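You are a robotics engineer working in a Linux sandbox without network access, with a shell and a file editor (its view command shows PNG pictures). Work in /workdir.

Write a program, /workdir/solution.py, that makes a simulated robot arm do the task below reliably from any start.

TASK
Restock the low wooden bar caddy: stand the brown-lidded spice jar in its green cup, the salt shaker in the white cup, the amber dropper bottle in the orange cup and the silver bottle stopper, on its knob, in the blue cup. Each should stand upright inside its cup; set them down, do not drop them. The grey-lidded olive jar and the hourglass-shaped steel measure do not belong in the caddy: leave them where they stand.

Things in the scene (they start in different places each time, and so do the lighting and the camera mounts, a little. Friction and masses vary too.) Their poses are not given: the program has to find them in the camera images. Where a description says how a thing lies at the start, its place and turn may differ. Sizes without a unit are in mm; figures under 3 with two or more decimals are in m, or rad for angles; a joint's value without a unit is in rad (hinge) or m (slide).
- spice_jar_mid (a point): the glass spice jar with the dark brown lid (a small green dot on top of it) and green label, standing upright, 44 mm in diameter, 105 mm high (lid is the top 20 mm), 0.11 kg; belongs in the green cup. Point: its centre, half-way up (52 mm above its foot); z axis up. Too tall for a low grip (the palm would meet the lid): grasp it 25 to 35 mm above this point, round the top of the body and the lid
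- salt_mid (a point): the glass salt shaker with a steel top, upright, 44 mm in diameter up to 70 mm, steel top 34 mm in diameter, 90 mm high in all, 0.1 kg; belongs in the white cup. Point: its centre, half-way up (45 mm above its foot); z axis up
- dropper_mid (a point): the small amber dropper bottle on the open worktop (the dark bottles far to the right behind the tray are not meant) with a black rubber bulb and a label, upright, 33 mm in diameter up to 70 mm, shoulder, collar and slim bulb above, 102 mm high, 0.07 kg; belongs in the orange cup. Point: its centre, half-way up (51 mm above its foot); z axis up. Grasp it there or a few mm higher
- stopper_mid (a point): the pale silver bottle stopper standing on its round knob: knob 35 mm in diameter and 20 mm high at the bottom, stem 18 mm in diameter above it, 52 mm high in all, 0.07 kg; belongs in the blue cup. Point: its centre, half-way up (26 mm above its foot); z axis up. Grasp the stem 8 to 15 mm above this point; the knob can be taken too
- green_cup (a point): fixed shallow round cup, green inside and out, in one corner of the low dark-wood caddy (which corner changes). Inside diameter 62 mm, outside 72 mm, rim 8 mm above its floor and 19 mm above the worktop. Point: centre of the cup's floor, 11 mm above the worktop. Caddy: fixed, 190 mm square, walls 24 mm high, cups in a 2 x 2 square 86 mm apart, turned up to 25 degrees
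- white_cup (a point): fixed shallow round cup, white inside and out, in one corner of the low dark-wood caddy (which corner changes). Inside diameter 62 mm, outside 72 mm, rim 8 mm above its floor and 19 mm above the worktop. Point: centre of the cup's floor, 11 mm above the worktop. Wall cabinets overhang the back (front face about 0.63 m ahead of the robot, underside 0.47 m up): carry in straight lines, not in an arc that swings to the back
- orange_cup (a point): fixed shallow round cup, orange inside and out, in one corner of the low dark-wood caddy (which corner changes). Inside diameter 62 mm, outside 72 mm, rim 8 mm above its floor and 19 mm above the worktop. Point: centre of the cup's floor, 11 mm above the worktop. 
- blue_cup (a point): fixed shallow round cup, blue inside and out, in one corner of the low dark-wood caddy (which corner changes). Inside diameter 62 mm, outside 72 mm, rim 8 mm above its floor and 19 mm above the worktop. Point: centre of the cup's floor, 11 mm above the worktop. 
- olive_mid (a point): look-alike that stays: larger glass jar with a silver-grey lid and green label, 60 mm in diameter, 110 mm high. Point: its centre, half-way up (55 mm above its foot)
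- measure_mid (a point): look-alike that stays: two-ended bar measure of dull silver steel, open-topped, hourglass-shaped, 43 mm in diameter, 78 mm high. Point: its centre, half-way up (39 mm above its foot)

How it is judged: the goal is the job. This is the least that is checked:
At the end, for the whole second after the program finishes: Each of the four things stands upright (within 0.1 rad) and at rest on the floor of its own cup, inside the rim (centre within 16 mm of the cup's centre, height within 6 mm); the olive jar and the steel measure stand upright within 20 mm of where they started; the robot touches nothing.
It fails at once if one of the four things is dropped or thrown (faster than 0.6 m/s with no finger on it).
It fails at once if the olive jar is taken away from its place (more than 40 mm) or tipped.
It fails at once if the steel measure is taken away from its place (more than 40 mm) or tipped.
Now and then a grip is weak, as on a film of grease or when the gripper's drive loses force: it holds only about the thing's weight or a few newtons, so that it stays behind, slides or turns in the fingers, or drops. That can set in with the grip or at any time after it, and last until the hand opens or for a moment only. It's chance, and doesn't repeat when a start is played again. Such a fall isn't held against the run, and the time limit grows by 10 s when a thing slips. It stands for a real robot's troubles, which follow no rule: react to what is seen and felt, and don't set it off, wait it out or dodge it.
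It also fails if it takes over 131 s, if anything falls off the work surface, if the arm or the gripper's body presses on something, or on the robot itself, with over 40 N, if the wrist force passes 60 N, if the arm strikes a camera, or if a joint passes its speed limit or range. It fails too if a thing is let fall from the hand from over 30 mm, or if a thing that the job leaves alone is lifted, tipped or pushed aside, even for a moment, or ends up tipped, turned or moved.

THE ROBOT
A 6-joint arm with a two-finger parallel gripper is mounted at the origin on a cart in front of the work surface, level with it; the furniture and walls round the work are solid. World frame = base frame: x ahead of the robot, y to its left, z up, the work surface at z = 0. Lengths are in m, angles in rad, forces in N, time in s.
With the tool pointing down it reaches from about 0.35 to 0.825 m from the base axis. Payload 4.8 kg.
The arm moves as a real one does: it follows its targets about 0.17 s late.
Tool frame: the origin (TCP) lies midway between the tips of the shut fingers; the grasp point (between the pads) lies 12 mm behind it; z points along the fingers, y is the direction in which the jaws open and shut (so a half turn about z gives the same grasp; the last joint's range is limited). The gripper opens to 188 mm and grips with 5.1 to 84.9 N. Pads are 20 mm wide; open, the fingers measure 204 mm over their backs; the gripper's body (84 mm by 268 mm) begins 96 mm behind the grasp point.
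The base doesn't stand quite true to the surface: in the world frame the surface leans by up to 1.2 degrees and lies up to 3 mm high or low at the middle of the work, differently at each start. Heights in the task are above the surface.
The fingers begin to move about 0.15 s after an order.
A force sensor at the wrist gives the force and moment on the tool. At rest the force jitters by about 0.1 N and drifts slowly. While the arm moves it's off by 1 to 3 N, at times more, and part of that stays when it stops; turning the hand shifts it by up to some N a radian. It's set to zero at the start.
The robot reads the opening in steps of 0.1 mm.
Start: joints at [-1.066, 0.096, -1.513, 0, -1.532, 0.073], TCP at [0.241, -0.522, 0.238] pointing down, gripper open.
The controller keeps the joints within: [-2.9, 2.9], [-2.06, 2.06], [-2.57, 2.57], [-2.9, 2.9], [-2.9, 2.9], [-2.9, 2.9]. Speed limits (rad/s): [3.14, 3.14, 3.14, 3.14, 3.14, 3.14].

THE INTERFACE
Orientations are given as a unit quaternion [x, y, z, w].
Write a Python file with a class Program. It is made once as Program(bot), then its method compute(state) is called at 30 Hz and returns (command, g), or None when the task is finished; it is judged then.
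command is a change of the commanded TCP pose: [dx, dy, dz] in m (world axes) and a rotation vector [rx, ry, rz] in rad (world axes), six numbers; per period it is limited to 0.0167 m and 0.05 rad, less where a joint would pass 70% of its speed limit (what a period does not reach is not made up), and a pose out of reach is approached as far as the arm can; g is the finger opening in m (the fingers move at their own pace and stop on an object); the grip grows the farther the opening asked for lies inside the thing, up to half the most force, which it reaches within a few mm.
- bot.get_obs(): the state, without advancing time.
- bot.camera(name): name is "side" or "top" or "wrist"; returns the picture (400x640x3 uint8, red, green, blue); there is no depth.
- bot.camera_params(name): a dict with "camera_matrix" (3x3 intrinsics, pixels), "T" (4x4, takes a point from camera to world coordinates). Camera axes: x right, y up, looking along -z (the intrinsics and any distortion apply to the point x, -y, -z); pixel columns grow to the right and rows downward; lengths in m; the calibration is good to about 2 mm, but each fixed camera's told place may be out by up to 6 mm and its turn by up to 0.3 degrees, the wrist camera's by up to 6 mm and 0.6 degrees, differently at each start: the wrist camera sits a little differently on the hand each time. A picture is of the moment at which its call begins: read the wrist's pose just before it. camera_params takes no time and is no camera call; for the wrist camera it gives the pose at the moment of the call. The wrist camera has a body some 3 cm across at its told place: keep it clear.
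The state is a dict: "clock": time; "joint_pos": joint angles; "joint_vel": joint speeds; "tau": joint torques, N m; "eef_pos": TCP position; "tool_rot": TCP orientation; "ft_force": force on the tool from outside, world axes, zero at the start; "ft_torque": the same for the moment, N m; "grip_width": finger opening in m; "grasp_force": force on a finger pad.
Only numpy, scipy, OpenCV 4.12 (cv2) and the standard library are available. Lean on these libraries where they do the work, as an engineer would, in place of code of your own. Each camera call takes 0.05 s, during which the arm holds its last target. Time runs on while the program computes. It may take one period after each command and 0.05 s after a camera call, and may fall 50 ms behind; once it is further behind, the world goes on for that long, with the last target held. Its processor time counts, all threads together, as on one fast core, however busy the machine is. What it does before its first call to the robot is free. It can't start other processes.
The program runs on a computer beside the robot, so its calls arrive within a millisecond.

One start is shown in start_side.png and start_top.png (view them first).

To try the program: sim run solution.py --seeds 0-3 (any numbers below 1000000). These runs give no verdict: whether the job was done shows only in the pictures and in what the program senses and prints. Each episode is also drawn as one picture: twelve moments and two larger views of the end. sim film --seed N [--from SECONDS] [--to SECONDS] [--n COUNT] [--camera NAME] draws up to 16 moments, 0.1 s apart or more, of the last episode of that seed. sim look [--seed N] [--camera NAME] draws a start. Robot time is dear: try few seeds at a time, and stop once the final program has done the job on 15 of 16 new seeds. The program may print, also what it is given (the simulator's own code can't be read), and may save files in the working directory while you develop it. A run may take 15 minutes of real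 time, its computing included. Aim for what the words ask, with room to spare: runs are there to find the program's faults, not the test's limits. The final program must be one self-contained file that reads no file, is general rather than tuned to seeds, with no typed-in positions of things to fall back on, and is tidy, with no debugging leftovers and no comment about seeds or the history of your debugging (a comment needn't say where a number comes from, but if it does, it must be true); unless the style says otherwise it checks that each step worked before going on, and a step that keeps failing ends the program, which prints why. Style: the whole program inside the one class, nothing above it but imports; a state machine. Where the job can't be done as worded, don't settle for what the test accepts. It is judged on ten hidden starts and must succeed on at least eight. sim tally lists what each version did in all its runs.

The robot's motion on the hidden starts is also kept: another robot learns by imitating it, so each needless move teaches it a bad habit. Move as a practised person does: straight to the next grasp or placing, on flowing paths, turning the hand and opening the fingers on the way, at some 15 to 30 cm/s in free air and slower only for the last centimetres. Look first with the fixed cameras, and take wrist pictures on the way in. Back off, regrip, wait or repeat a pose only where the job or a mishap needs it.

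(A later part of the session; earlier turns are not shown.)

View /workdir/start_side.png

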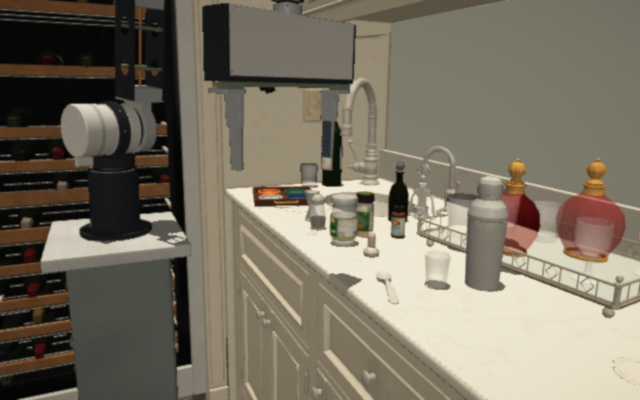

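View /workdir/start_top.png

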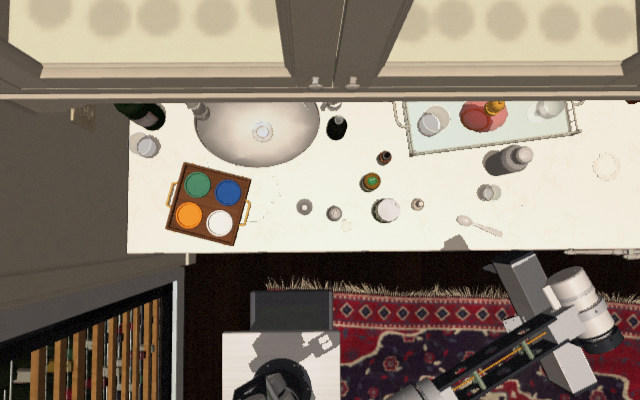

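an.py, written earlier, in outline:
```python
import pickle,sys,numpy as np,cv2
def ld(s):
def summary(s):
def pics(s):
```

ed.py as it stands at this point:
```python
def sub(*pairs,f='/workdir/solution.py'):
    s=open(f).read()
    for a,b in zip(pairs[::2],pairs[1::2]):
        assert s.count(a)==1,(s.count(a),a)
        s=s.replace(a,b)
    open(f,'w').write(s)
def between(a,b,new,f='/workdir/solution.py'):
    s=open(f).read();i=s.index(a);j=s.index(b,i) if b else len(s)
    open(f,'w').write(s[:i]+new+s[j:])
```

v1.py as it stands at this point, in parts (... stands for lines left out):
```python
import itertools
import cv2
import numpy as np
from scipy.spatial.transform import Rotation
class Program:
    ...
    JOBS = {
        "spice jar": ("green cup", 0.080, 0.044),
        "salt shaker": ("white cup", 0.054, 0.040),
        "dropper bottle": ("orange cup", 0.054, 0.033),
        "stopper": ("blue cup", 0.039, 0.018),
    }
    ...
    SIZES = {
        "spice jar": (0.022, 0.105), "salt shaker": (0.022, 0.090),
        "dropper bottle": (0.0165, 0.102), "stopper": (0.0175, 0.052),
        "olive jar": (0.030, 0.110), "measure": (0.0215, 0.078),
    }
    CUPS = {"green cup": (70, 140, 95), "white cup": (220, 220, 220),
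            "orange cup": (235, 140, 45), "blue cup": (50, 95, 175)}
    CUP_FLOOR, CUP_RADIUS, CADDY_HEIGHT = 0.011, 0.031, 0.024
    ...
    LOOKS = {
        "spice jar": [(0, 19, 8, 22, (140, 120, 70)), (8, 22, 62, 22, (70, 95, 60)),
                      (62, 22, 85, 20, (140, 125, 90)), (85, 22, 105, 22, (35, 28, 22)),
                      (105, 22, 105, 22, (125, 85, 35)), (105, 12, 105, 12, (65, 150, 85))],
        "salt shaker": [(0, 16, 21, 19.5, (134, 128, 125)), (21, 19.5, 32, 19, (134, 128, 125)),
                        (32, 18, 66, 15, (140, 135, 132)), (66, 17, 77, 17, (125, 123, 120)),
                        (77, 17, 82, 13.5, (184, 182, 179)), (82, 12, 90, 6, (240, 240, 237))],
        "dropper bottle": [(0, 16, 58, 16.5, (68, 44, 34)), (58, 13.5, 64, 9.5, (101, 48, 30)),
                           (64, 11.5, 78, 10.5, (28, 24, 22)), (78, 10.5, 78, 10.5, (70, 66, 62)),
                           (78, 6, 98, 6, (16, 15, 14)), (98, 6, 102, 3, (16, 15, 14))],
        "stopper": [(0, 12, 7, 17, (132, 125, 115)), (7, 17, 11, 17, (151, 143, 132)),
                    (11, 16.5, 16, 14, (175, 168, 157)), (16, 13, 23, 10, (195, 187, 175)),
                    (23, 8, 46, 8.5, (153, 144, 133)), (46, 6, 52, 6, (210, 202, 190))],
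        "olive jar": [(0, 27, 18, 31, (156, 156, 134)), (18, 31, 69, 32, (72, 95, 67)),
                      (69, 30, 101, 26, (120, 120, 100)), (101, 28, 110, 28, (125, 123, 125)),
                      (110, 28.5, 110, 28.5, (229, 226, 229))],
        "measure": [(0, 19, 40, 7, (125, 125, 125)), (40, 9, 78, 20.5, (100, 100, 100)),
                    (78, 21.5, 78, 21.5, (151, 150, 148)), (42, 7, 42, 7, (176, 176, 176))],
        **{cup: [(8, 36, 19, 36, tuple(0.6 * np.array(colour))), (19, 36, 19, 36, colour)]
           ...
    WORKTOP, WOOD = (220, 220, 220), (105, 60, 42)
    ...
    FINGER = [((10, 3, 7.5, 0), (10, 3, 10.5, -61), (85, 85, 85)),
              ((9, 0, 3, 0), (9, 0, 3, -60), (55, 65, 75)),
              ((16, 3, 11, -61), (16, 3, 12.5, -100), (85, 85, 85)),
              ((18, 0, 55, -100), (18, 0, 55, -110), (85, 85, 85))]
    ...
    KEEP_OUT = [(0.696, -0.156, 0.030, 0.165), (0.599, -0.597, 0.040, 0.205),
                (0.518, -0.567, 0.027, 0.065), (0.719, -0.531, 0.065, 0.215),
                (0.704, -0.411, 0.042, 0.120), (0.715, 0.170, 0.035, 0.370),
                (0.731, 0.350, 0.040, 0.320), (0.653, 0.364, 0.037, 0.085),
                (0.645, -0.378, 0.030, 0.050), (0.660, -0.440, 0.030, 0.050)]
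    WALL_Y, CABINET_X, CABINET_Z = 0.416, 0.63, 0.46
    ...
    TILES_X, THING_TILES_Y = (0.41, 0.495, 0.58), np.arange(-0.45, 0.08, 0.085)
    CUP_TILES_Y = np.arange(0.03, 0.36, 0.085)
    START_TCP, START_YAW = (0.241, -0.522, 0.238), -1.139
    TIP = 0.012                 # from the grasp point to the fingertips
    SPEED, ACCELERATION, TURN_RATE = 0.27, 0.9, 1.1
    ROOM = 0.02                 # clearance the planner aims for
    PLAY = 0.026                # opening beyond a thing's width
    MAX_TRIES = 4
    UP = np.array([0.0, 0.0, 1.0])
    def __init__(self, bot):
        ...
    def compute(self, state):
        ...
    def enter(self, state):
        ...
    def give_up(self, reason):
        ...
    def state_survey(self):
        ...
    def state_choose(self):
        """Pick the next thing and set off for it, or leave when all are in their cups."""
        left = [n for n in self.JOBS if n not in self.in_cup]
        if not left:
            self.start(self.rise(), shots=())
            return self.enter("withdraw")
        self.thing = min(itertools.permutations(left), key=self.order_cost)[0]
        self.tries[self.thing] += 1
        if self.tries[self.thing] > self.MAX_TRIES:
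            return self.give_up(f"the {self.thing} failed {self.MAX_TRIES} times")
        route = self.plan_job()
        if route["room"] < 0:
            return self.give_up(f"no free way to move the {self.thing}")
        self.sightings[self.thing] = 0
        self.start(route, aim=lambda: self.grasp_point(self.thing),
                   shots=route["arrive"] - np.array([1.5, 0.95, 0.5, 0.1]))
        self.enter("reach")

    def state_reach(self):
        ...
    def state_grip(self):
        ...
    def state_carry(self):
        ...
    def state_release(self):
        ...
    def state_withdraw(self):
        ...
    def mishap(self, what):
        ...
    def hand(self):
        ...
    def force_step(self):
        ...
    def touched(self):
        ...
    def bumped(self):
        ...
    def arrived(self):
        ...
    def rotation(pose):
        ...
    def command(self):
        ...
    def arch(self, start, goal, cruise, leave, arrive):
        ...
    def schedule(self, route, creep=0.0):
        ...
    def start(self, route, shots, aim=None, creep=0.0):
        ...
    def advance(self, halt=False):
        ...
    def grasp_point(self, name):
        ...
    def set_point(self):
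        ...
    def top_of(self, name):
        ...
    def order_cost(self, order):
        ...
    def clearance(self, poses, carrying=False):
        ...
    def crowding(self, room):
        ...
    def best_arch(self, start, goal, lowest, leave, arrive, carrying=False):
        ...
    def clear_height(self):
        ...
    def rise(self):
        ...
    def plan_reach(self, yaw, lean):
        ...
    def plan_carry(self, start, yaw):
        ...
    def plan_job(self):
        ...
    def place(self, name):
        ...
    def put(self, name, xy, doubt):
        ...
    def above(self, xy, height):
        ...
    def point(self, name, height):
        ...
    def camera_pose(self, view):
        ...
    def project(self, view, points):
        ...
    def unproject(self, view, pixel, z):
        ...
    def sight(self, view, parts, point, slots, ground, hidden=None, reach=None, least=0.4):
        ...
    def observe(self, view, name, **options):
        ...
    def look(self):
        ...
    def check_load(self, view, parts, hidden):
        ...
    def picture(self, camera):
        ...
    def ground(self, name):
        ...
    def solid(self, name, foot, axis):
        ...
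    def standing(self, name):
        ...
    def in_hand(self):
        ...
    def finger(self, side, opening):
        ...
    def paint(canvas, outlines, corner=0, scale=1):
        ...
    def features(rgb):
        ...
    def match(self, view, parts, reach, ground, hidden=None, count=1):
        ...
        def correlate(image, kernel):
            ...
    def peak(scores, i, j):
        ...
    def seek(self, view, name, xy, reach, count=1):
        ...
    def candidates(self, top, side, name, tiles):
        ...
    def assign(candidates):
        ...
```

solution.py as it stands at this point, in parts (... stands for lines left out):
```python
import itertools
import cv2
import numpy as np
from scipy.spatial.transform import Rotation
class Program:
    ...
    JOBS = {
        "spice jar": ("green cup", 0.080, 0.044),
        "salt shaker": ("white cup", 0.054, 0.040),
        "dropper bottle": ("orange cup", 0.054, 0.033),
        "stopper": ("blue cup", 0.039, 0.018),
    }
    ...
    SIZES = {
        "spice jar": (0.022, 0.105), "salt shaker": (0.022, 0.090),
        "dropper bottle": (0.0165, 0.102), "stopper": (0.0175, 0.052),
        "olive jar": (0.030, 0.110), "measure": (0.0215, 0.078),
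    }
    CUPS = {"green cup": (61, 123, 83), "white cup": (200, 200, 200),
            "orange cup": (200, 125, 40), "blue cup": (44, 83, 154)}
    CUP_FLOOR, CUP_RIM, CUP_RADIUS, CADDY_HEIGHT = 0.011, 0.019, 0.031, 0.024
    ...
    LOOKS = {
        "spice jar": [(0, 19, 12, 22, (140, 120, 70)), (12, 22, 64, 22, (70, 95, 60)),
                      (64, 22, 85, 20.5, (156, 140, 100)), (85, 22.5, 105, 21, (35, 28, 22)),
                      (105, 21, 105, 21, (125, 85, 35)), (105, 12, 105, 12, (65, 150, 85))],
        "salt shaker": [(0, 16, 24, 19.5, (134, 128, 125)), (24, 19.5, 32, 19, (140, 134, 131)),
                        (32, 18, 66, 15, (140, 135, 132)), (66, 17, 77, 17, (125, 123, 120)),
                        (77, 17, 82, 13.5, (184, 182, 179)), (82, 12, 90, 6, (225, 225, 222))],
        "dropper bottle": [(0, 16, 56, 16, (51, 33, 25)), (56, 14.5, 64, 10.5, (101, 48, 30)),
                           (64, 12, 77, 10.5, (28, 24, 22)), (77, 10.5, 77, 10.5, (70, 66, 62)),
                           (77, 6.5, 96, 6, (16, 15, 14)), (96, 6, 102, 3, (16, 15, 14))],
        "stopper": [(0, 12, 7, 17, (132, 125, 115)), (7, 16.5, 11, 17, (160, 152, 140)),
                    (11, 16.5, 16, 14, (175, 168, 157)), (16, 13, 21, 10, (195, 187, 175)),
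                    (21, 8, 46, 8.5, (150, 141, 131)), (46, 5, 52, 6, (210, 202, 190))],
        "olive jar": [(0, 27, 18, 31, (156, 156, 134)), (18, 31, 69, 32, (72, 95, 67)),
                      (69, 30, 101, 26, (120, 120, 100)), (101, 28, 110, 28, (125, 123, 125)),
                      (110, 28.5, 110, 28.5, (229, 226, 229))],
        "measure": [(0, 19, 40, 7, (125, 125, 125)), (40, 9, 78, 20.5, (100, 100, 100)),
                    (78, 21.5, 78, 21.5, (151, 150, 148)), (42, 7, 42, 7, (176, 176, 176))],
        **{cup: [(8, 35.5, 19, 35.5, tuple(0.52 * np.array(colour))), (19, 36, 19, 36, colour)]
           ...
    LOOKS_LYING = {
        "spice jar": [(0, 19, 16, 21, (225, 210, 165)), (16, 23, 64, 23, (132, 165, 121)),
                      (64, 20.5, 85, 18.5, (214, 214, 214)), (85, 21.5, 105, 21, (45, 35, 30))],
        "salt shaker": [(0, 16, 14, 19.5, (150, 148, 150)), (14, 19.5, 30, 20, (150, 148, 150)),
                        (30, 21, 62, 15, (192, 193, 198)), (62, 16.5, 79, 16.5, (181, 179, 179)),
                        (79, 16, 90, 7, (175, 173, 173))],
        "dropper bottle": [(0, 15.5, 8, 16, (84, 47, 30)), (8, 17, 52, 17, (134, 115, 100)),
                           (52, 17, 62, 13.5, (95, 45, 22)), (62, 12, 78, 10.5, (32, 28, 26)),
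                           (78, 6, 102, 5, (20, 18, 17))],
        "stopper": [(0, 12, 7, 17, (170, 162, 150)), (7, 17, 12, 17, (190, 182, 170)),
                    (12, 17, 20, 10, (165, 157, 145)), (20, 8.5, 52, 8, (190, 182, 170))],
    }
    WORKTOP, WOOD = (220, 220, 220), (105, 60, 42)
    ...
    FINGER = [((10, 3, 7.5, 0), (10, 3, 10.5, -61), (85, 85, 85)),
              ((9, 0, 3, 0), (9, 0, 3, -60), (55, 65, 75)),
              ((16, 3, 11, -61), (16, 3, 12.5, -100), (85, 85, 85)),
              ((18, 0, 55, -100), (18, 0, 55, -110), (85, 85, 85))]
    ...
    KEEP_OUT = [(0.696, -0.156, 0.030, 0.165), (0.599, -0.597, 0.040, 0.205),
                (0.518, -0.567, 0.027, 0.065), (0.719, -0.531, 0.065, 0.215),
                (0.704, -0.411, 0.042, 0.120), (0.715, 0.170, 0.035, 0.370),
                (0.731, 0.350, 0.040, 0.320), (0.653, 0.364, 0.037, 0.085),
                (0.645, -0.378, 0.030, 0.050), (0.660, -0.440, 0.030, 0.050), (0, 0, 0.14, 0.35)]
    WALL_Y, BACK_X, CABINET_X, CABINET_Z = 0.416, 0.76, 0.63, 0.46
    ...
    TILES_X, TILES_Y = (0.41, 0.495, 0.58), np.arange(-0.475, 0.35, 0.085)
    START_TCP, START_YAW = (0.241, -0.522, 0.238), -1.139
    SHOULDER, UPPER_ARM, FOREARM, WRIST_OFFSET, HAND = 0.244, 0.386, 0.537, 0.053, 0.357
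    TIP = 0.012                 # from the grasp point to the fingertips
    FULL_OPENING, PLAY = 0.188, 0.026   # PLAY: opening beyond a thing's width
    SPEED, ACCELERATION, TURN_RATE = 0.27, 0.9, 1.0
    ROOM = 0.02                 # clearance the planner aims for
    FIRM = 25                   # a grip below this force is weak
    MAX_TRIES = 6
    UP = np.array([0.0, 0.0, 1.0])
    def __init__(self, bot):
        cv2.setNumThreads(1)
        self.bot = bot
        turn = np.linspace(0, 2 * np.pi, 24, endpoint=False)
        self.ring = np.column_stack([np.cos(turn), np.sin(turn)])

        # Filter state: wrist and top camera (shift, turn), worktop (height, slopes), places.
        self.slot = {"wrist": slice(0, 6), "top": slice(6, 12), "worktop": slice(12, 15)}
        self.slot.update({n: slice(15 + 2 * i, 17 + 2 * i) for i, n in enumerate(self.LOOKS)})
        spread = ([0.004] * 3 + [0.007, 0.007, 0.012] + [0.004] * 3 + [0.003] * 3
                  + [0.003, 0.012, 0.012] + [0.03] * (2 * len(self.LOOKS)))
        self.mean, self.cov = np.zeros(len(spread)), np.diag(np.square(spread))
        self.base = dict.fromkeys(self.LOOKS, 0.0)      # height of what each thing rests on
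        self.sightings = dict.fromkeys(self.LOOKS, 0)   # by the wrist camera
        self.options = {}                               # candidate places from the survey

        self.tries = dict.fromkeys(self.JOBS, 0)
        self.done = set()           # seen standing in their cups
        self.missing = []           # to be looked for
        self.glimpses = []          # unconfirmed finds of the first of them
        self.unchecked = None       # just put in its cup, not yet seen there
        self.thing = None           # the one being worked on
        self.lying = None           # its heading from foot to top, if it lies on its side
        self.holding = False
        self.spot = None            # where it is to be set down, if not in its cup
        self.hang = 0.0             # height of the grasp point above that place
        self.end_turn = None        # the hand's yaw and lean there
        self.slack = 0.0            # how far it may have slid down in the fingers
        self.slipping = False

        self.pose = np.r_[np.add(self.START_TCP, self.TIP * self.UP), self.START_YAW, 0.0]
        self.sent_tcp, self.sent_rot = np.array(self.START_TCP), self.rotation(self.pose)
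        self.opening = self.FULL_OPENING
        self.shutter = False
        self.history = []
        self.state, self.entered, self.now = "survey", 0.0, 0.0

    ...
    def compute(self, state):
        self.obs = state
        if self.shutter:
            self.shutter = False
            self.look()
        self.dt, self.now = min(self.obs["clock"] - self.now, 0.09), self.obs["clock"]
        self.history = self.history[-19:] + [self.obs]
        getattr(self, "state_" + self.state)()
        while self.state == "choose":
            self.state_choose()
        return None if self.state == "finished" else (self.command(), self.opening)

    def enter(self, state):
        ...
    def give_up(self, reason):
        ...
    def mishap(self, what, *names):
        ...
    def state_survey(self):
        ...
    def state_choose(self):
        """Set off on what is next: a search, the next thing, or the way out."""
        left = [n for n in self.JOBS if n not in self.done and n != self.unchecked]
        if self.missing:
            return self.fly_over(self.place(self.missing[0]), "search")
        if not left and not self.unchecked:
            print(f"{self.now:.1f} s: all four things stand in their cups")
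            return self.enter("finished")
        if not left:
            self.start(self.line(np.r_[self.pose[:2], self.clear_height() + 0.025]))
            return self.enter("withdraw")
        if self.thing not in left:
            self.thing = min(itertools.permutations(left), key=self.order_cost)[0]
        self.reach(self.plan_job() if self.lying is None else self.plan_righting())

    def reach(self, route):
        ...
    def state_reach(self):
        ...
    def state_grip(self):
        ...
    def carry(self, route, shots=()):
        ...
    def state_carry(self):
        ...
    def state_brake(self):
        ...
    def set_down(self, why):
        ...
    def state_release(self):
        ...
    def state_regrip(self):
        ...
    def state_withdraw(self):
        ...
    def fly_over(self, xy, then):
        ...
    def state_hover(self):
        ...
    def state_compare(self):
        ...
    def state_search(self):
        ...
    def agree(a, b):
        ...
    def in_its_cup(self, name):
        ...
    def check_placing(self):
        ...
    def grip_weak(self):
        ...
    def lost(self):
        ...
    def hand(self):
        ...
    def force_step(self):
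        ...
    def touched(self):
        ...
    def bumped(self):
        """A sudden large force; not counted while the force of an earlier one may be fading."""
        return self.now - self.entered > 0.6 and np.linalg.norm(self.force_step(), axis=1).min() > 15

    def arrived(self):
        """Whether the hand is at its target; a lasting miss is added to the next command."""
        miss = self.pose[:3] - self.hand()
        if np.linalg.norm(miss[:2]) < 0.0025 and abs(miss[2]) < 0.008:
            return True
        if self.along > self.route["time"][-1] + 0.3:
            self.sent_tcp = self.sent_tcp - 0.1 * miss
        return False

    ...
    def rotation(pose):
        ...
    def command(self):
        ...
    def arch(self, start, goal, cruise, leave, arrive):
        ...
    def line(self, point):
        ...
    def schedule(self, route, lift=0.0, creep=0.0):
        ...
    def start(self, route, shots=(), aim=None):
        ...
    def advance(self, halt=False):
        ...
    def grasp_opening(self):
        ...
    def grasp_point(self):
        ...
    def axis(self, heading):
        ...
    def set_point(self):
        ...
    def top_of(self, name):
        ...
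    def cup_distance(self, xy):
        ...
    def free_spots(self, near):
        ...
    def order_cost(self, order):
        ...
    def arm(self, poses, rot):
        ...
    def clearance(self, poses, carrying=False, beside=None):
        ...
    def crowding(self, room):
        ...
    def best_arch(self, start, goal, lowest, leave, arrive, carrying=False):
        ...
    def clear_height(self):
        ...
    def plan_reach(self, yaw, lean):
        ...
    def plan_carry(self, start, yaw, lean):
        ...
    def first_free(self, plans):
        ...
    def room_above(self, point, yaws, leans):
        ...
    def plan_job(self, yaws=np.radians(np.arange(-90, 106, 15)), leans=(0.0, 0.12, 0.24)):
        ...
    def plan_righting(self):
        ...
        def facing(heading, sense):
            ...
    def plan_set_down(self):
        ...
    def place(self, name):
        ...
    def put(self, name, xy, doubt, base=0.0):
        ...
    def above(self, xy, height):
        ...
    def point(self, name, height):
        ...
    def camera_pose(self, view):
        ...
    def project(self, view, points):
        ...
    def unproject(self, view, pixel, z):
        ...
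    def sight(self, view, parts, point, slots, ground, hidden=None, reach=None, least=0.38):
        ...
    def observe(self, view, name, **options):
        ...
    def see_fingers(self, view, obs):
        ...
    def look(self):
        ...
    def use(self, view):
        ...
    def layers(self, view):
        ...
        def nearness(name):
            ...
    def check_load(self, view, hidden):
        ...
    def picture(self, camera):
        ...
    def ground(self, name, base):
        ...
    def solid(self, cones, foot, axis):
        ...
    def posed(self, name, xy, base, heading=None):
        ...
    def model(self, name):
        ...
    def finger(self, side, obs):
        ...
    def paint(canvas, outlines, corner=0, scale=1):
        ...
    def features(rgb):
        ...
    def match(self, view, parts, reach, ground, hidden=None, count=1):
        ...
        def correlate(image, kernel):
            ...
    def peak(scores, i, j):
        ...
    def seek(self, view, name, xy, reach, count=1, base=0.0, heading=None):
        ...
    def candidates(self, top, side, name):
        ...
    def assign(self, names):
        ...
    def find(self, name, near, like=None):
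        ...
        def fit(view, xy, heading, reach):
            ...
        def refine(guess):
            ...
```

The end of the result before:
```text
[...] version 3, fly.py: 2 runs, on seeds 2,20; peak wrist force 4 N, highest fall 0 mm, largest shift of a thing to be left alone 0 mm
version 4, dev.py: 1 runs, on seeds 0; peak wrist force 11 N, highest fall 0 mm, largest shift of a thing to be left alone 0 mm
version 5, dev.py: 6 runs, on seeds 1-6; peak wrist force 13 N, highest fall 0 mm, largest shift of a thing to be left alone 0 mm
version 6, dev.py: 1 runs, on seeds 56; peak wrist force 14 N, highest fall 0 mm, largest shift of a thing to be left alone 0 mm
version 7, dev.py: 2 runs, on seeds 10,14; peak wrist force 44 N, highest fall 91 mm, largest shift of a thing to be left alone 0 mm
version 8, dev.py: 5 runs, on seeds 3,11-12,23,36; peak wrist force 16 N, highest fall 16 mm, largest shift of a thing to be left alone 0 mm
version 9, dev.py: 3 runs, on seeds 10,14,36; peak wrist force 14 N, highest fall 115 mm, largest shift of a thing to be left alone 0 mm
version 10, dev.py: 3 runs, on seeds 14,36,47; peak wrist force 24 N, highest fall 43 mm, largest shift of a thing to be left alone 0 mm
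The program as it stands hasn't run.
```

```bash
cd /workdir && cat t8.py | head -40; python3 - <<'E'
from an import *
np.set_printoptions(precision=3)
L,P=ld(47)
for a,b in zip(L,L[1:]):
    if a['state']!=b['state']: print('%.2f'%b['st']['clock'],b['state'],b['thing'],b['pose'])
print(L[-1]['mean'][15:].reshape(-1,2))
L,P=ld(36)
for l in L:
    t=l['st']['clock']
    if 31.0<t<32.4 or 39<t<39.9: print('%.2f'%t,l['state'],'w %.1f f %.1f'%(l['st']['grip_width']*1e3,l['st']['grasp_force']),l['hand'],l['pose'][3:],l['st']['ft_force'])
E
```

```text
from lie import *
for s in (10,14,36):
    L,P=pickle.load(open(f'd/j{s}.pkl','rb'));q=solution.Program(None);q.mean=L[-1]['mean'];q.base=P[-1]['base'];q.thing=L[-1]['thing'];q.lying=P[-1]['lying'];q.pose=L[-1]['pose']
    ro=q.plan_righting();print(s,ro and (ro['room'],np.degrees(ro['poses'][-1,3:]),np.degrees(q.end_turn),100*q.spot,q.hang))
3.13 grip salt shaker [ 0.427 -0.21   0.052  0.     0.12 ]
3.58 carry salt shaker [ 0.427 -0.21   0.052  0.     0.12 ]
3.78 brake salt shaker [ 0.427 -0.21   0.074  0.     0.12 ]
4.05 carry salt shaker [ 0.428 -0.207  0.089  0.006  0.12 ]
4.75 release salt shaker [ 0.428 -0.207  0.076  0.006  0.12 ]
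4.98 regrip salt shaker [ 0.428 -0.207  0.076  0.006  0.12 ]
5.40 reach salt shaker [ 0.428 -0.207  0.076  0.006  0.12 ]
5.82 grip salt shaker [ 0.421 -0.207  0.053  0.006  0.12 ]
6.27 carry salt shaker [ 0.421 -0.207  0.053  0.006  0.12 ]
9.18 release salt shaker [0.567 0.267 0.062 0.524 0.12 ]
9.42 reach spice jar [0.567 0.267 0.062 0.524 0.12 ]
11.85 grip spice jar [ 0.556 -0.104  0.078  0.     0.12 ]
12.30 carry spice jar [ 0.556 -0.104  0.078  0.     0.12 ]
13.12 brake spice jar [0.536 0.01  0.151 0.273 0.12 ]
13.40 carry spice jar [0.531 0.039 0.151 0.353 0.12 ]
13.57 hover spice jar [0.531 0.039 0.153 0.353 0.12 ]
14.70 search spice jar [0.45 0.04 0.21 0.   0.  ]
14.73 hover spice jar [0.45 0.04 0.21 0.   0.  ]
17.06 search spice jar [ 0.45 -0.08  0.21  0.    0.  ]
17.09 reach spice jar [ 0.45 -0.08  0.21  0.    0.  ]
20.93 grip spice jar [ 0.564  0.091  0.018 -1.795  0.   ]
21.34 carry spice jar [ 0.564  0.091  0.018 -1.795  0.   ]
23.18 release spice jar [ 0.52   0.03   0.02  -1.571  0.   ]
23.41 hover spice jar [ 0.52   0.03   0.02  -1.571  0.   ]
26.01 search spice jar [0.45 0.03 0.21 0.   0.  ]
27.31 reach spice jar [0.45 0.03 0.21 0.   0.  ]
29.88 grip spice jar [ 0.519  0.031  0.018 -1.586  0.611]
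30.27 carry spice jar [ 0.519  0.031  0.018 -1.586  0.611]
33.00 release spice jar [ 0.52  -0.01   0.079 -1.833 -0.96 ]
33.23 finished spice jar [ 0.52  -0.01   0.079 -1.833 -0.96 ]
[[ 0.52  -0.01 ]
 [ 0.568  0.265]
 [ 0.609 -0.197]
 [ 0.507 -0.29 ]
 [ 0.418 -0.356]
 [ 0.551 -0.368]
 [ 0.485  0.294]
 [ 0.567  0.267]
 [ 0.457  0.212]
 [ 0.54   0.185]]
31.02 reach w 44.0 f 0.0 [ 0.577 -0.196  0.144] [0.    0.219] [ 0.25  -0.308  1.567]
31.06 reach w 44.0 f 0.0 [ 0.58  -0.204  0.144] [0.    0.222] [-1.159  0.427  0.841]
31.09 reach w 44.0 f 0.0 [ 0.584 -0.213  0.143] [0.    0.225] [0.092 0.946 1.897]
31.12 reach w 44.0 f 0.0 [ 0.587 -0.221  0.142] [0.    0.228] [0.137 0.668 0.519]
31.16 reach w 44.0 f 0.0 [ 0.591 -0.229  0.14 ] [0.   0.23] [-0.071  1.647  0.54 ]
31.19 reach w 44.0 f 0.0 [ 0.593 -0.237  0.137] [0.    0.233] [ 0.415 -0.832  0.235]
31.23 reach w 44.0 f 0.0 [ 0.596 -0.243  0.133] [0.    0.237] [ 1.619 -0.747  0.677]
31.31 reach w 44.0 f 0.0 [ 0.602 -0.257  0.12 ] [0.   0.24] [ 0.399 -1.834  1.813]
31.34 reach w 44.0 f 0.0 [ 0.604 -0.262  0.112] [0.   0.24] [ 1.002 -2.105 -0.769]
31.38 reach w 44.0 f 0.0 [ 0.605 -0.265  0.105] [0.   0.24] [-2.103 -0.814 -2.788]
31.41 reach w 44.0 f 0.0 [ 0.607 -0.267  0.1  ] [0.   0.24] [-1.266 -1.047  0.126]
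31.44 reach w 44.0 f 0.0 [ 0.609 -0.27   0.094] [0.   0.24] [-0.304 -1.784  3.224]
31.48 reach w 44.0 f 0.0 [ 0.61  -0.271  0.086] [0.   0.24] [ 0.033 -1.23   2.036]
31.51 reach w 44.0 f 0.0 [ 0.61  -0.272  0.078] [0.   0.24] [ 0.032 -0.054 -0.813]
31.54 reach w 44.0 f 0.0 [ 0.61  -0.272  0.071] [0.   0.24] [-0.318  0.179 -1.372]
31.57 reach w 44.0 f 0.0 [ 0.61  -0.273  0.065] [0.   0.24] [-0.06   0.56  -0.882]
31.61 reach w 44.0 f 0.0 [ 0.61  -0.273  0.06 ] [0.   0.24] [ 0.083 -0.258 -0.724]
31.64 reach w 44.0 f 0.0 [ 0.61  -0.273  0.055] [0.   0.24] [ 0.101 -0.32  -1.455]
31.68 reach w 44.0 f 0.0 [ 0.611 -0.273  0.051] [0.   0.24] [ 0.05  -0.136 -1.241]
31.71 reach w 44.0 f 0.0 [ 0.611 -0.273  0.048] [0.   0.24] [ 0.447 -0.168 -1.156]
31.74 grip w 44.0 f 0.0 [ 0.61  -0.273  0.045] [0.   0.24] [-0.102 -0.644 -1.471]
31.77 grip w 44.0 f 0.0 [ 0.61  -0.273  0.044] [0.   0.24] [ 0.347 -0.119 -1.294]
31.81 grip w 44.0 f 0.0 [ 0.61  -0.273  0.042] [0.   0.24] [ 0.432  0.099 -0.464]
31.84 grip w 44.0 f 0.0 [ 0.61  -0.273  0.042] [0.   0.24] [ 0.242  0.077 -0.093]
31.88 grip w 44.0 f 0.0 [ 0.61  -0.273  0.041] [0.   0.24] [ 0.042  0.122 -0.108]
31.91 grip w 43.1 f 0.0 [ 0.611 -0.273  0.04 ] [0.   0.24] [0.133 0.174 0.059]
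31.94 grip w 38.8 f 0.0 [ 0.61  -0.273  0.04 ] [0.   0.24] [0.361 0.089 0.101]
31.98 grip w 32.6 f 0.0 [ 0.61  -0.273  0.04 ] [0.   0.24] [ 0.142 -0.042  0.064]
32.01 grip w 25.4 f 0.0 [ 0.61  -0.273  0.039] [0.   0.24] [-0.127  0.071 -0.265]
32.04 grip w 17.8 f 0.1 [ 0.61  -0.272  0.039] [0.   0.24] [ 0.067  1.087 -0.088]
32.08 grip w 16.2 f 42.1 [ 0.611 -0.273  0.039] [0.   0.24] [ 0.77  -0.181  0.048]
32.11 grip w 16.2 f 42.1 [ 0.611 -0.273  0.039] [0.   0.24] [0.254 0.193 1.318]
32.19 carry w 16.2 f 42.1 [ 0.611 -0.272  0.039] [0.   0.24] [-0.513 -0.695  2.463]
32.23 carry w 16.2 f 42.1 [ 0.611 -0.272  0.039] [0.   0.24] [-0.499 -0.269  2.875]
32.26 carry w 16.2 f 42.2 [ 0.611 -0.272  0.039] [0.   0.24] [-0.338 -0.417  2.944]
32.29 carry w 16.2 f 42.1 [ 0.611 -0.272  0.039] [0.   0.24] [-0.244 -0.706  3.07 ]
32.33 carry w 16.2 f 42.1 [ 0.611 -0.272  0.039] [0.   0.24] [-0.255 -0.795  2.904]
32.36 carry w 16.2 f 42.1 [ 0.611 -0.272  0.039] [0.   0.24] [ 0.544 -1.037  2.718]
32.39 carry w 16.2 f 42.2 [ 0.611 -0.271  0.039] [0.   0.24] [ 1.072 -0.904  2.655]
```

```bash
cd /workdir && python3 - <<'E'
from an import *
import solution
np.set_printoptions(precision=3)
L,P=ld(47)
q=solution.Program(None);q.mean=L[-1]['mean'];q.base=P[-1]['base'];q.thing=L[-1]['thing'];q.pose=L[-1]['pose']
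r=q.plan_job();print(r['room'],r['poses'][-1])
p=r['poses'][::8];print(np.c_[p,q.clearance(p,beside=q.pose[:2]),q.arm(p,q.rotation(p).as_matrix())[3],q.arm(p,q.rotation(p).as_matrix())[0]])
r=q.plan_job(q.pose[3:4],q.pose[4:]);print(r['room'],q.end_turn)
L,P=ld(36)
for a,b in zip(L,L[1:]):
    if a['state']!=b['state']: print('%.2f'%b['st']['clock'],b['state'],b['thing'],b['pose'],b['st']['grip_width'],b['st']['grasp_force'])
E
ls -la d/r36.pkl
```

```text
-0.017196872234344483 [ 0.519 -0.009  0.076 -0.262  0.12 ]
[[ 0.52  -0.01   0.079 -1.833 -0.96   0.023  0.625  0.48  -0.277  0.319]
 [ 0.52  -0.01   0.094 -1.833 -0.96   0.023  0.628  0.48  -0.276  0.335]
 [ 0.52  -0.01   0.11  -1.833 -0.96   0.033  0.633  0.479 -0.275  0.352]
 [ 0.52  -0.01   0.126 -1.833 -0.96   0.042  0.64   0.478 -0.274  0.368]
 [ 0.52  -0.01   0.142 -1.833 -0.96   0.042  0.647  0.477 -0.274  0.385]
 [ 0.52  -0.01   0.158 -1.833 -0.96   0.043  0.656  0.476 -0.273  0.401]
 [ 0.52  -0.01   0.174 -1.833 -0.96   0.043  0.659  0.475 -0.273  0.417]
 [ 0.52  -0.01   0.19  -1.826 -0.955  0.049  0.638  0.476 -0.271  0.435]
 [ 0.52  -0.01   0.206 -1.715 -0.879  0.063  0.581  0.507 -0.255  0.471]
 [ 0.52  -0.01   0.222 -1.549 -0.765  0.026  0.511  0.547 -0.222  0.513]
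 [ 0.52  -0.01   0.238 -1.345 -0.625 -0.005  0.447  0.583 -0.171  0.555]
 [ 0.52  -0.01   0.254 -1.119 -0.469 -0.017  0.414  0.6   -0.107  0.592]
 [ 0.519 -0.009  0.248 -0.888 -0.31  -0.006  0.466  0.592 -0.042  0.599]
 [ 0.519 -0.009  0.232 -0.668 -0.16   0.026  0.579  0.563  0.009  0.589]
 [ 0.519 -0.009  0.216 -0.477 -0.028  0.03   0.711  0.524  0.039  0.573]
 [ 0.519 -0.009  0.2   -0.33   0.073  0.039  0.687  0.489  0.052  0.554]
 [ 0.519 -0.009  0.184 -0.262  0.12   0.052  0.618  0.471  0.055  0.536]
 [ 0.519 -0.009  0.168 -0.262  0.12   0.068  0.595  0.471  0.055  0.52 ]
 [ 0.519 -0.009  0.152 -0.262  0.12   0.084  0.573  0.471  0.055  0.504]
 [ 0.519 -0.009  0.136 -0.262  0.12   0.1    0.552  0.471  0.055  0.488]
 [ 0.519 -0.009  0.12  -0.262  0.12   0.102  0.532  0.471  0.055  0.472]
 [ 0.519 -0.009  0.104 -0.262  0.12   0.102  0.514  0.471  0.055  0.456]
 [ 0.519 -0.009  0.088 -0.262  0.12   0.093  0.496  0.471  0.055  0.44 ]]
0.012022933423519134 (np.float64(-1.5707963267948966), np.float64(-0.9599310885968813))
3.04 grip dropper bottle [ 0.42  -0.306  0.056  0.     0.   ] 0.058968 0.0
3.49 carry dropper bottle [ 0.42  -0.306  0.056  0.     0.   ] 0.031304 42.44625990667032
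5.01 brake dropper bottle [ 0.43  -0.035  0.168  0.     0.   ] 0.03224 0.0
5.26 carry dropper bottle [ 0.432 -0.009  0.169  0.     0.   ] 0.040456 0.0
5.46 hover dropper bottle [ 0.432 -0.009  0.169  0.     0.   ] 0.003328 0.0
5.79 search dropper bottle [ 0.432 -0.009  0.169  0.     0.   ] 0.034527999999999996 0.0
5.88 reach dropper bottle [ 0.432 -0.009  0.169  0.     0.   ] 0.054495999999999996 0.0
6.97 grip dropper bottle [ 0.431 -0.056  0.055  0.     0.   ] 0.058968 0.0
7.42 carry dropper bottle [ 0.431 -0.056  0.055  0.     0.   ] 0.031304 42.45005083561409
9.57 release dropper bottle [0.442 0.237 0.066 0.    0.   ] 0.031304 42.44978140544845
9.81 reach salt shaker [0.442 0.237 0.066 0.    0.   ] 0.042744 0.0
12.61 grip salt shaker [ 0.414 -0.137  0.056  0.     0.   ] 0.06604 0.0
13.06 carry salt shaker [ 0.414 -0.137  0.056  0.     0.   ] 0.036503999999999995 41.99174996931106
13.91 brake salt shaker [0.424 0.    0.109 0.    0.   ] 0.03744 0.0
14.16 carry salt shaker [0.426 0.027 0.109 0.    0.   ] 0.040248 0.0
14.32 hover salt shaker [0.426 0.027 0.11  0.    0.   ] 0.0052 0.0
15.43 search salt shaker [0.45  0.027 0.21  0.    0.   ] 0.1482 0.0
16.74 reach salt shaker [0.45  0.027 0.21  0.    0.   ] 0.18803199999999998 0.0
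19.52 grip salt shaker [ 0.495  0.038  0.022 -2.044  0.436] 0.062192 0.0
19.98 carry salt shaker [ 0.495  0.038  0.022 -2.044  0.436] 0.035671999999999995 41.824005879707045
22.57 release salt shaker [ 0.4   -0.09   0.061 -2.094 -1.134] 0.035671999999999995 42.12100988247471
22.81 reach salt shaker [ 0.4   -0.09   0.061 -2.094 -1.134] 0.047111999999999994 0.0
26.34 grip salt shaker [ 0.4   -0.095  0.056  0.     0.   ] 0.06604 0.0
26.79 carry salt shaker [ 0.4   -0.095  0.056  0.     0.   ] 0.037023999999999994 41.96592676813452
28.74 release salt shaker [0.435 0.152 0.066 0.    0.   ] 0.037023999999999994 42.46913967657747
28.98 reach stopper [0.435 0.152 0.066 0.    0.   ] 0.048568 0.0
31.74 grip stopper [ 0.611 -0.27   0.039  0.     0.24 ] 0.043991999999999996 0.0
32.19 carry stopper [ 0.611 -0.27   0.039  0.     0.24 ] 0.016224 42.13636199609027
33.64 brake stopper [ 0.553 -0.003  0.132  0.     0.24 ] 0.017159999999999998 1.687664416804182
33.89 carry stopper [0.548 0.023 0.132 0.    0.24 ] 0.025376 0.0
34.02 hover stopper [0.554 0.027 0.134 0.    0.24 ] 0.003328 0.0
35.29 search stopper [0.45  0.024 0.21  0.    0.   ] 0.18470399999999998 0.0
36.05 finished stopper [0.45  0.024 0.21  0.    0.   ] 0.18803199999999998 0.0
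-rw-r--r-- 1 agent agent 42897488 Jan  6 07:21 d/r36.pkl
```

```bash
cd /workdir && cat t5.py; cat > t9.py <<'E'
import pickle,glob,numpy as np,solution,itertools
from an import ld
rng=np.random.default_rng(1)
means=[]
for f in glob.glob('d/r*.pkl'):
    try: L,P=pickle.load(open(f,'rb')); means.append(L[3]['mean'])
    except Exception as e: print(f,e)
print(len(means))
res=[]
for k in range(80):
    q=solution.Program(None);q.mean=means[k%len(means)].copy();q.thing=list(q.JOBS)[rng.integers(4)]
    while True:
        xy=np.array([rng.uniform(.42,.58),rng.uniform(-.2,.1)])
        if q.cup_distance(xy)>.11 and min(np.linalg.norm(xy-q.place(n)) for n in q.SIZES if n!=q.thing)>.09: break
    q.put(q.thing,xy,.003);q.lying=rng.uniform(-3.14,3.14);q.pose=np.array([.45,xy[1],.21,0,0])
    r=q.plan_righting()
    if r is None or r['room']<-.005: res.append('noplan');continue
    if q.hang<q.JOBS[q.thing][1]: res.append('relay');continue
    q.pose=np.r_[q.set_point(),q.end_turn];q.lying=None;q.put(q.thing,q.pose[:2],.003)
    a=q.plan_job()['room'];b=q.plan_job(q.pose[3:4],q.pose[4:])['room']
    c=[]
    for x in(.45,.38):
        post=np.array([x,q.pose[1],.21,0,0]);leave=min(max(q.clear_height(),q.pose[2]+.04),.17)
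        c.append(q.clearance(q.arch(q.pose,post,.21,leave,.21)['poses'][::4]).min())
    res.append('ok' if a>-.005 else 'bad')
    if a<.005: print(q.thing,q.pose.round(2),np.round([a,b,*c],3))
import collections;print(collections.Counter(res))
E
python3 t9.py
```

```text
from t6 import *
def one(s):
    d=load(s);p=solution.Program(Bot(d));t=time.process_time()
    p.compute(d['st']);line=f'{s} {p.state} %.2f '%(time.process_time()-t);p.thing=None;p.tries=dict.fromkeys(p.JOBS,0)
    bad=[n for n in p.SIZES if (s,n) in lab and np.linalg.norm(p.place(n)-lab[s,n])>.012];line+=str(bad)
    for k in range(4):
        t=time.process_time();p.state_choose();t=time.process_time()-t
        if p.state=='finished': line+='FAIL';break
        r=p.route;p.pose=r['poses'][-1].copy();c=p.plan_carry(p.pose,*p.end_turn)
        line+='| %s y%d,%d l%.2f r%d z%d %dms'%(p.thing[:4],np.degrees(p.pose[3]).round(),np.degrees(p.end_turn[0]).round(),p.pose[4],r['room']*1000,1000*(c['poses'][:,2].max()-p.JOBS[p.thing][1]),t*1000)
        p.pose=c['poses'][-1].copy();p.pose[2]+=.007;p.put(p.thing,p.pose[:2],.003,.011);p.done.add(p.thing)
    return line
with Pool(4) as P: print('\n'.join(P.map(one,range(60))))
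Still running in the background as job /tmp/bash_jobs.1000/d89521892ee3 (pid 3169).
```

```bash
cd /workdir; kill -- -$(cat /tmp/bash_jobs.1000/d89521892ee3/pid); cat /tmp/bash_jobs.1000/d89521892ee3/stdout | tail -5
sed -i 's/means.append(L\[3\]/means.append(L[min(3,len(L)-1)]/' t9.py
python3 - <<'E'
s=open('/workdir/t9.py').read()
s=s.replace("    while True:\n","    for _ in range(300):\n").replace("    q.put(q.thing,xy,.003);q.lying","    else: continue\n    q.put(q.thing,xy,.003);q.lying")
open('/workdir/t9.py','w').write(s)
E
timeout 400 python3 -u t9.py
```

```text
        r=p.route;p.pose=r['poses'][-1].copy();c=p.plan_carry(p.pose,*p.end_turn)
        line+='| %s y%d,%d l%.2f r%d z%d %dms'%(p.thing[:4],np.degrees(p.pose[3]).round(),np.degrees(p.end_turn[0]).round(),p.pose[4],r['room']*1000,1000*(c['poses'][:,2].max()-p.JOBS[p.thing][1]),t*1000)
        p.pose=c['poses'][-1].copy();p.pose[2]+=.007;p.put(p.thing,p.pose[:2],.003,.011);p.done.add(p.thing)
    return line
with Pool(4) as P: print('\n'.join(P.map(one,range(60))))
15
salt shaker [ 0.5 -0.1  0.1  1.3 -1. ] [-0.  0. -0. -0.]
stopper [ 0.4  0.1  0.  -1.1 -1.1] [-0.   0.  -0.  -0.1]
spice jar [ 0.5 -0.2  0.1 -2.1 -1.3] [-0.1  0.  -0.  -0. ]
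stopper [ 0.5 -0.4  0.  -2.1 -1. ] [-0.  0. -0. -0.]
dropper bottle [ 0.4 -0.   0.1  2.1 -1.1] [ 0.  -0.1  0.   0. ]
Counter({'relay': 38, 'ok': 33, 'bad': 4, 'noplan': 2})
```

```bash
cd /workdir && python3 - <<'E'
from ed import *
sub('''        self.reach(self.plan_job() if self.lying is None else self.plan_righting())
''','''        route = self.plan_job()
        if route["room"] < -0.005:      # no room to turn the hand here: keep its turn
            route = self.plan_job(self.pose[3:4], self.pose[4:])
        self.reach(route)
''',
'''        """A sudden large force; not counted while the force of an earlier one may be fading."""
        return self.now - self.entered > 0.6 and np.linalg.norm(self.force_step(), axis=1).min() > 15
''','''        """A sudden rise of force; not counted while an earlier one may still be dying away."""
        return (self.now - self.entered > 0.6 and np.linalg.norm(self.obs["ft_force"]) > 12
                and np.linalg.norm(self.force_step(), axis=1).min() > 15)
''',
'''        """Whether the hand is at its target; a lasting miss is added to the next command."""
        miss = self.pose[:3] - self.hand()
        if np.linalg.norm(miss[:2]) < 0.0025 and abs(miss[2]) < 0.008:
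            return True
        if self.along > self.route["time"][-1] + 0.3:
''','''        """Whether the hand is at its target. A lasting miss is added to the next command, unless
        something is in the way."""
        miss = self.pose[:3] - self.hand()
        if np.linalg.norm(miss[:2]) < (0.0025 if self.lying is None else 0.005) and abs(miss[2]) < 0.008:
            return True
        if self.along > self.route["time"][-1] + 0.3 and np.linalg.norm(self.obs["ft_force"]) < 8:
''',
'''        self.slipping = False

''','''        self.slipping = False
        self.grip_width = self.grip_point = None    # as the fingers closed on it
        self.grip_mark = None       # where it first showed in the wrist picture after that

''',
'''        self.shutter = False
        self.history = []
        self.state, self.entered, self.now = "survey", 0.0, 0.0
''','''        self.start(None)
        self.shutter = False        # whether a wrist picture is due
        self.camera_at = None       # where the last picture was taken from
        self.obs, self.history = None, []
        self.state, self.after_hover = "survey", None
        self.entered = self.now = self.dt = 0.0
''')
E
grep -n "self.lying = \|self.lying, \|, self.lying =" solution.py; timeout 900 python3 t5.py | awk '{print}' | cut -c1-210 | head -62
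```

```text
124:        self.lying = None           # its heading from foot to top, if it lies on its side
172:        self.holding, self.lying = False, None
316:            self.holding, self.lying = False, None
399:            self.thing, self.lying = name, found["heading"]
763:            yaw, lean = facing(self.lying, sense), sense * slant
0 reach 0.83 []| stop y-15,0 l0.12 r25 z133 14ms| drop y0,0 l0.00 r22 z113 11ms| spic y0,0 l0.00 r23 z113 11ms| salt y0,15 l0.00 r16 z153 13ms
1 reach 0.85 []| spic y0,60 l0.12 r16 z113 13ms| stop y0,0 l0.00 r22 z52 6ms| drop y0,0 l0.00 r21 z52 5ms| salt y0,45 l0.00 r18 z93 8ms
2 hover 0.79 []| salt y15,45 l0.00 r16 z133 16ms| drop y0,0 l0.00 r21 z53 6ms| spic y0,0 l0.00 r16 z53 6ms| stop y0,0 l0.12 r18 z153 16ms
3 reach 0.89 []| spic y0,0 l0.00 r23 z133 16ms| stop y0,0 l0.12 r18 z153 17ms| drop y0,0 l0.00 r17 z53 9ms| salt y0,0 l0.00 r19 z153 15ms
4 reach 0.86 []| stop y0,0 l0.00 r22 z132 15ms| spic y0,0 l0.00 r22 z132 13ms| drop y0,0 l0.12 r18 z132 13ms| salt y0,0 l0.00 r17 z132 14ms
5 reach 0.86 []| spic y-30,0 l0.12 r24 z133 12ms| stop y0,60 l0.12 r13 z133 57ms| drop y30,45 l0.12 r20 z53 5ms| salt y0,0 l0.00 r21 z53 6ms
6 reach 0.84 []| drop y0,0 l0.00 r26 z113 11ms| salt y0,0 l0.00 r18 z53 6ms| stop y0,0 l0.00 r22 z133 11ms| spic y0,0 l0.00 r12 z133 13ms
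7 reach 0.92 []| spic y0,0 l0.00 r22 z132 16ms| salt y0,0 l0.12 r17 z52 7ms| stop y0,0 l0.12 r22 z52 7ms| drop y0,0 l0.24 r17 z132 13ms
8 reach 0.82 []| stop y0,60 l0.12 r22 z133 14ms| spic y30,45 l0.00 r24 z53 7ms| drop y0,0 l0.00 r18 z113 11ms| salt y0,0 l0.00 r15 z133 12ms
9 reach 0.83 []| drop y0,0 l0.00 r22 z132 14ms| stop y0,0 l0.00 r21 z152 14ms| spic y0,0 l0.12 r19 z52 8ms| salt y0,-30 l0.12 r20 z52 6ms
10 reach 0.88 []| drop y0,15 l0.00 r22 z132 14ms| spic y0,0 l0.00 r20 z52 7ms| stop y0,0 l0.00 r19 z52 6ms| salt y0,0 l0.00 r20 z92 8ms
11 reach 0.91 []| stop y0,0 l0.00 r23 z133 15ms| salt y0,0 l0.00 r26 z53 7ms| drop y0,0 l0.00 r20 z113 13ms| spic y-45,0 l0.00 r16 z93 10ms
12 reach 0.86 []| spic y-15,-45 l0.00 r19 z113 13ms| drop y0,0 l0.00 r18 z52 7ms| salt y0,0 l0.12 r15 z53 6ms| stop y0,0 l0.00 r23 z53 6ms
13 reach 0.90 []| drop y-15,0 l0.00 r17 z112 13ms| stop y0,0 l0.00 r25 z53 6ms| salt y0,0 l0.00 r21 z132 13ms| spic y-30,0 l0.00 r13 z132 15ms
14 reach 0.90 []| drop y0,0 l0.00 r23 z133 13ms| salt y0,0 l0.00 r41 z53 5ms| spic y0,0 l0.00 r20 z52 5ms| stop y0,0 l0.12 r20 z52 6ms
15 reach 0.92 []| salt y-45,-45 l0.00 r17 z133 15ms| drop y0,60 l0.12 r17 z52 7ms| spic y0,0 l0.00 r16 z133 15ms| stop y0,0 l0.00 r22 z52 6ms
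16 reach 0.92 []| salt y-15,0 l0.12 r17 z133 16ms| spic y0,0 l0.00 r16 z132 11ms| drop y0,0 l0.00 r16 z52 5ms| stop y0,0 l0.00 r23 z53 6ms
17 reach 0.83 []| spic y-15,0 l0.00 r21 z113 10ms| drop y0,0 l0.12 r22 z53 5ms| stop y0,0 l0.00 r17 z113 8ms| salt y0,15 l0.00 r19 z153 10ms
18 reach 0.69 []| salt y-15,0 l0.00 r23 z132 12ms| spic y0,0 l0.00 r26 z52 5ms| stop y0,0 l0.24 r18 z53 5ms| drop y45,0 l0.00 r18 z152 12ms
19 reach 0.79 []| salt y0,60 l0.12 r22 z132 14ms| spic y0,0 l0.12 r22 z52 6ms| drop y-30,0 l0.12 r18 z112 11ms| stop y0,0 l0.00 r22 z52 6ms
20 reach 0.93 []| stop y0,75 l0.12 r17 z133 17ms| drop y15,75 l0.12 r22 z53 6ms| spic y0,0 l0.00 r14 z93 10ms| salt y30,0 l0.12 r18 z53 6ms
21 reach 0.81 []| salt y0,0 l0.24 r20 z133 11ms| stop y0,0 l0.00 r16 z52 5ms| drop y0,0 l0.00 r16 z133 9ms| spic y0,45 l0.24 r18 z133 9ms
22 reach 0.68 []| salt y0,0 l0.00 r16 z133 12ms| stop y0,0 l0.00 r28 z52 5ms| spic y30,30 l0.00 r18 z52 5ms| drop y0,0 l0.00 r24 z93 8ms
23 reach 0.77 []| spic y-15,60 l0.12 r23 z113 13ms| stop y0,0 l0.00 r23 z52 6ms| salt y30,15 l0.00 r17 z53 6ms| drop y0,0 l0.00 r18 z133 12ms
24 reach 0.91 []| salt y0,0 l0.00 r20 z133 15ms| drop y0,0 l0.00 r18 z52 7ms| spic y0,0 l0.00 r12 z52 23ms| stop y0,0 l0.24 r14 z132 13ms
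25 reach 0.86 []| drop y0,0 l0.00 r22 z132 11ms| stop y0,0 l0.00 r23 z53 5ms| spic y0,0 l0.12 r21 z52 5ms| salt y0,0 l0.00 r19 z53 5ms
26 reach 0.72 []| salt y0,0 l0.00 r27 z132 12ms| spic y-15,0 l0.00 r19 z52 5ms| stop y-30,0 l0.00 r17 z152 12ms| drop y0,0 l0.00 r18 z52 4ms
27 reach 0.84 []| drop y0,0 l0.12 r23 z133 14ms| salt y0,0 l0.00 r21 z152 14ms| stop y0,0 l0.00 r19 z133 12ms| spic y0,0 l0.00 r13 z132 12ms
28 reach 0.90 []| stop y0,0 l0.00 r23 z133 13ms| salt y0,0 l0.00 r23 z133 12ms| drop y-15,-15 l0.24 r18 z133 12ms| spic y-15,0 l0.00 r13 z133 14ms
29 reach 0.80 []| salt y-30,0 l0.00 r17 z132 11ms| spic y0,45 l0.00 r17 z53 5ms| drop y15,15 l0.00 r17 z53 4ms| stop y0,0 l0.00 r22 z132 9ms
30 reach 0.73 []| spic y0,0 l0.00 r23 z132 12ms| salt y0,0 l0.00 r26 z52 5ms| drop y0,0 l0.00 r17 z52 4ms| stop y0,0 l0.00 r22 z152 10ms
31 reach 0.85 []| drop y0,15 l0.00 r23 z133 15ms| spic y-15,0 l0.12 r17 z53 7ms| salt y0,0 l0.00 r21 z53 6ms| stop y0,0 l0.24 r19 z53 6ms
32 reach 0.92 []| salt y-15,0 l0.24 r0 z93 41ms| stop y-30,0 l0.00 r18 z153 16ms| drop y0,0 l0.00 r17 z133 11ms| spic y0,0 l0.00 r17 z132 12ms
33 reach 0.88 []| spic y-60,-45 l0.00 r23 z92 11ms| stop y0,0 l0.00 r23 z52 6ms| drop y0,0 l0.00 r18 z52 6ms| salt y0,0 l0.00 r21 z52 6ms
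34 reach 0.87 []| stop y-15,0 l0.24 r23 z133 14ms| drop y0,0 l0.00 r16 z52 7ms| spic y0,0 l0.00 r16 z52 7ms| salt y0,0 l0.00 r21 z53 6ms
35 reach 0.87 []| salt y-30,0 l0.00 r23 z133 14ms| stop y0,0 l0.00 r23 z133 12ms| spic y0,0 l0.00 r26 z52 6ms| drop y0,0 l0.00 r16 z133 13ms
36 reach 0.89 []| drop y0,0 l0.00 r20 z112 13ms| salt y0,0 l0.00 r21 z52 6ms| stop y0,0 l0.24 r14 z92 9ms| spic y0,0 l0.00 r22 z112 10ms
37 reach 0.89 []| salt y0,0 l0.00 r21 z132 14ms| stop y0,0 l0.00 r19 z53 6ms| drop y0,0 l0.00 r25 z53 6ms| spic y0,0 l0.00 r17 z52 6ms
38 reach 0.91 []| salt y0,0 l0.00 r27 z132 14ms| drop y15,0 l0.00 r15 z53 6ms| stop y-15,0 l0.00 r18 z52 7ms| spic y0,0 l0.00 r19 z132 13ms
39 reach 0.89 []| salt y0,0 l0.00 r21 z132 14ms| stop y0,0 l0.24 r12 z53 7ms| spic y0,0 l0.00 r23 z53 6ms| drop y0,0 l0.00 r18 z133 13ms
40 reach 0.85 []| drop y0,0 l0.00 r27 z132 14ms| spic y0,0 l0.00 r22 z113 11ms| salt y0,0 l0.00 r23 z53 7ms| stop y0,0 l0.12 r18 z152 14ms
41 reach 0.87 []| drop y0,0 l0.00 r16 z52 13ms| spic y0,0 l0.24 r17 z52 8ms| stop y0,0 l0.00 r22 z132 12ms| salt y0,0 l0.12 r16 z132 14ms
42 reach 0.93 []| stop y0,0 l0.00 r21 z132 15ms| drop y0,0 l0.00 r26 z52 6ms| salt y0,0 l0.24 r23 z52 6ms| spic y0,0 l0.00 r18 z52 6ms
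43 reach 0.94 []| salt y0,0 l0.00 r31 z132 15ms| spic y0,0 l0.24 r17 z133 13ms| stop y0,0 l0.00 r24 z52 5ms| drop y0,0 l0.00 r27 z52 6ms
44 reach 0.89 []| drop y-30,0 l0.12 r19 z132 15ms| spic y0,0 l0.00 r51 z52 6ms| salt y0,0 l0.00 r16 z112 11ms| stop y0,0 l0.00 r19 z132 12ms
45 hover 0.88 []| spic y0,0 l0.00 r21 z53 8ms| stop y0,15 l0.24 r19 z53 10ms| salt y0,0 l0.00 r16 z53 6ms| drop y0,0 l0.12 r11 z53 5ms
46 reach 0.94 []| drop y0,0 l0.00 r28 z112 12ms| stop y0,0 l0.00 r22 z52 6ms| spic y-15,0 l0.12 r21 z132 12ms| salt y30,0 l0.00 r14 z132 14ms
47 reach 0.94 []| salt y0,30 l0.12 r17 z52 8ms| spic y0,60 l0.12 r16 z52 6ms| stop y0,0 l0.00 r23 z52 6ms| drop y0,0 l0.24 r21 z52 6ms
48 reach 0.88 []| salt y-30,0 l0.00 r17 z132 16ms| drop y0,0 l0.00 r17 z53 6ms| stop y0,0 l0.24 r25 z53 5ms| spic y0,0 l0.00 r21 z112 10ms
49 reach 0.86 []| stop y0,0 l0.00 r23 z113 12ms| salt y0,0 l0.00 r21 z133 12ms| spic y0,0 l0.00 r17 z53 6ms| drop y30,0 l0.12 r21 z93 9ms
50 reach 0.91 []| drop y-15,-45 l0.00 r23 z132 15ms| spic y0,0 l0.00 r21 z52 6ms| stop y0,0 l0.00 r23 z52 6ms| salt y0,0 l0.00 r18 z52 6ms
51 reach 0.90 []| drop y0,0 l0.00 r20 z113 12ms| spic y0,0 l0.24 r19 z53 6ms| stop y0,0 l0.00 r23 z53 6ms| salt y0,0 l0.00 r15 z53 6ms
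52 reach 0.90 []| salt y0,45 l0.12 r18 z52 7ms| spic y0,0 l0.00 r18 z52 6ms| stop y0,0 l0.12 r16 z53 12ms| drop y0,0 l0.12 r19 z53 5ms
53 reach 0.87 []| stop y0,0 l0.00 r24 z52 7ms| spic y0,0 l0.00 r22 z52 7ms| salt y30,0 l0.00 r19 z52 6ms| drop y0,0 l0.00 r17 z132 12ms
54 reach 0.87 []| spic y0,0 l0.00 r31 z133 15ms| drop y0,0 l0.00 r17 z53 7ms| salt y0,0 l0.00 r13 z53 21ms| stop y0,0 l0.00 r17 z53 11ms
55 reach 0.88 []| spic y-15,0 l0.24 r17 z132 13ms| stop y30,0 l0.12 r17 z152 15ms| drop y0,0 l0.00 r25 z52 6ms| salt y0,15 l0.00 r21 z152 13ms
56 hover 0.83 []| stop y0,0 l0.00 r23 z133 15ms| drop y0,0 l0.12 r34 z52 7ms| spic y0,0 l0.00 r18 z133 13ms| salt y0,0 l0.00 r20 z53 6ms
57 reach 0.86 []| stop y0,0 l0.00 r19 z132 14ms| spic y0,0 l0.00 r26 z52 6ms| drop y0,0 l0.00 r25 z52 5ms| salt y15,15 l0.12 r16 z52 6ms
58 reach 0.85 []| salt y0,0 l0.00 r17 z113 12ms| stop y0,0 l0.00 r31 z53 6ms| spic y0,0 l0.00 r21 z53 6ms| drop y0,-15 l0.24 r20 z153 13ms
59 reach 0.82 []| drop y0,0 l0.00 r23 z133 12ms| stop y0,0 l0.00 r16 z113 11ms| salt y0,0 l0.00 r19 z53 5ms| spic y0,15 l0.12 r18 z133 10ms
```

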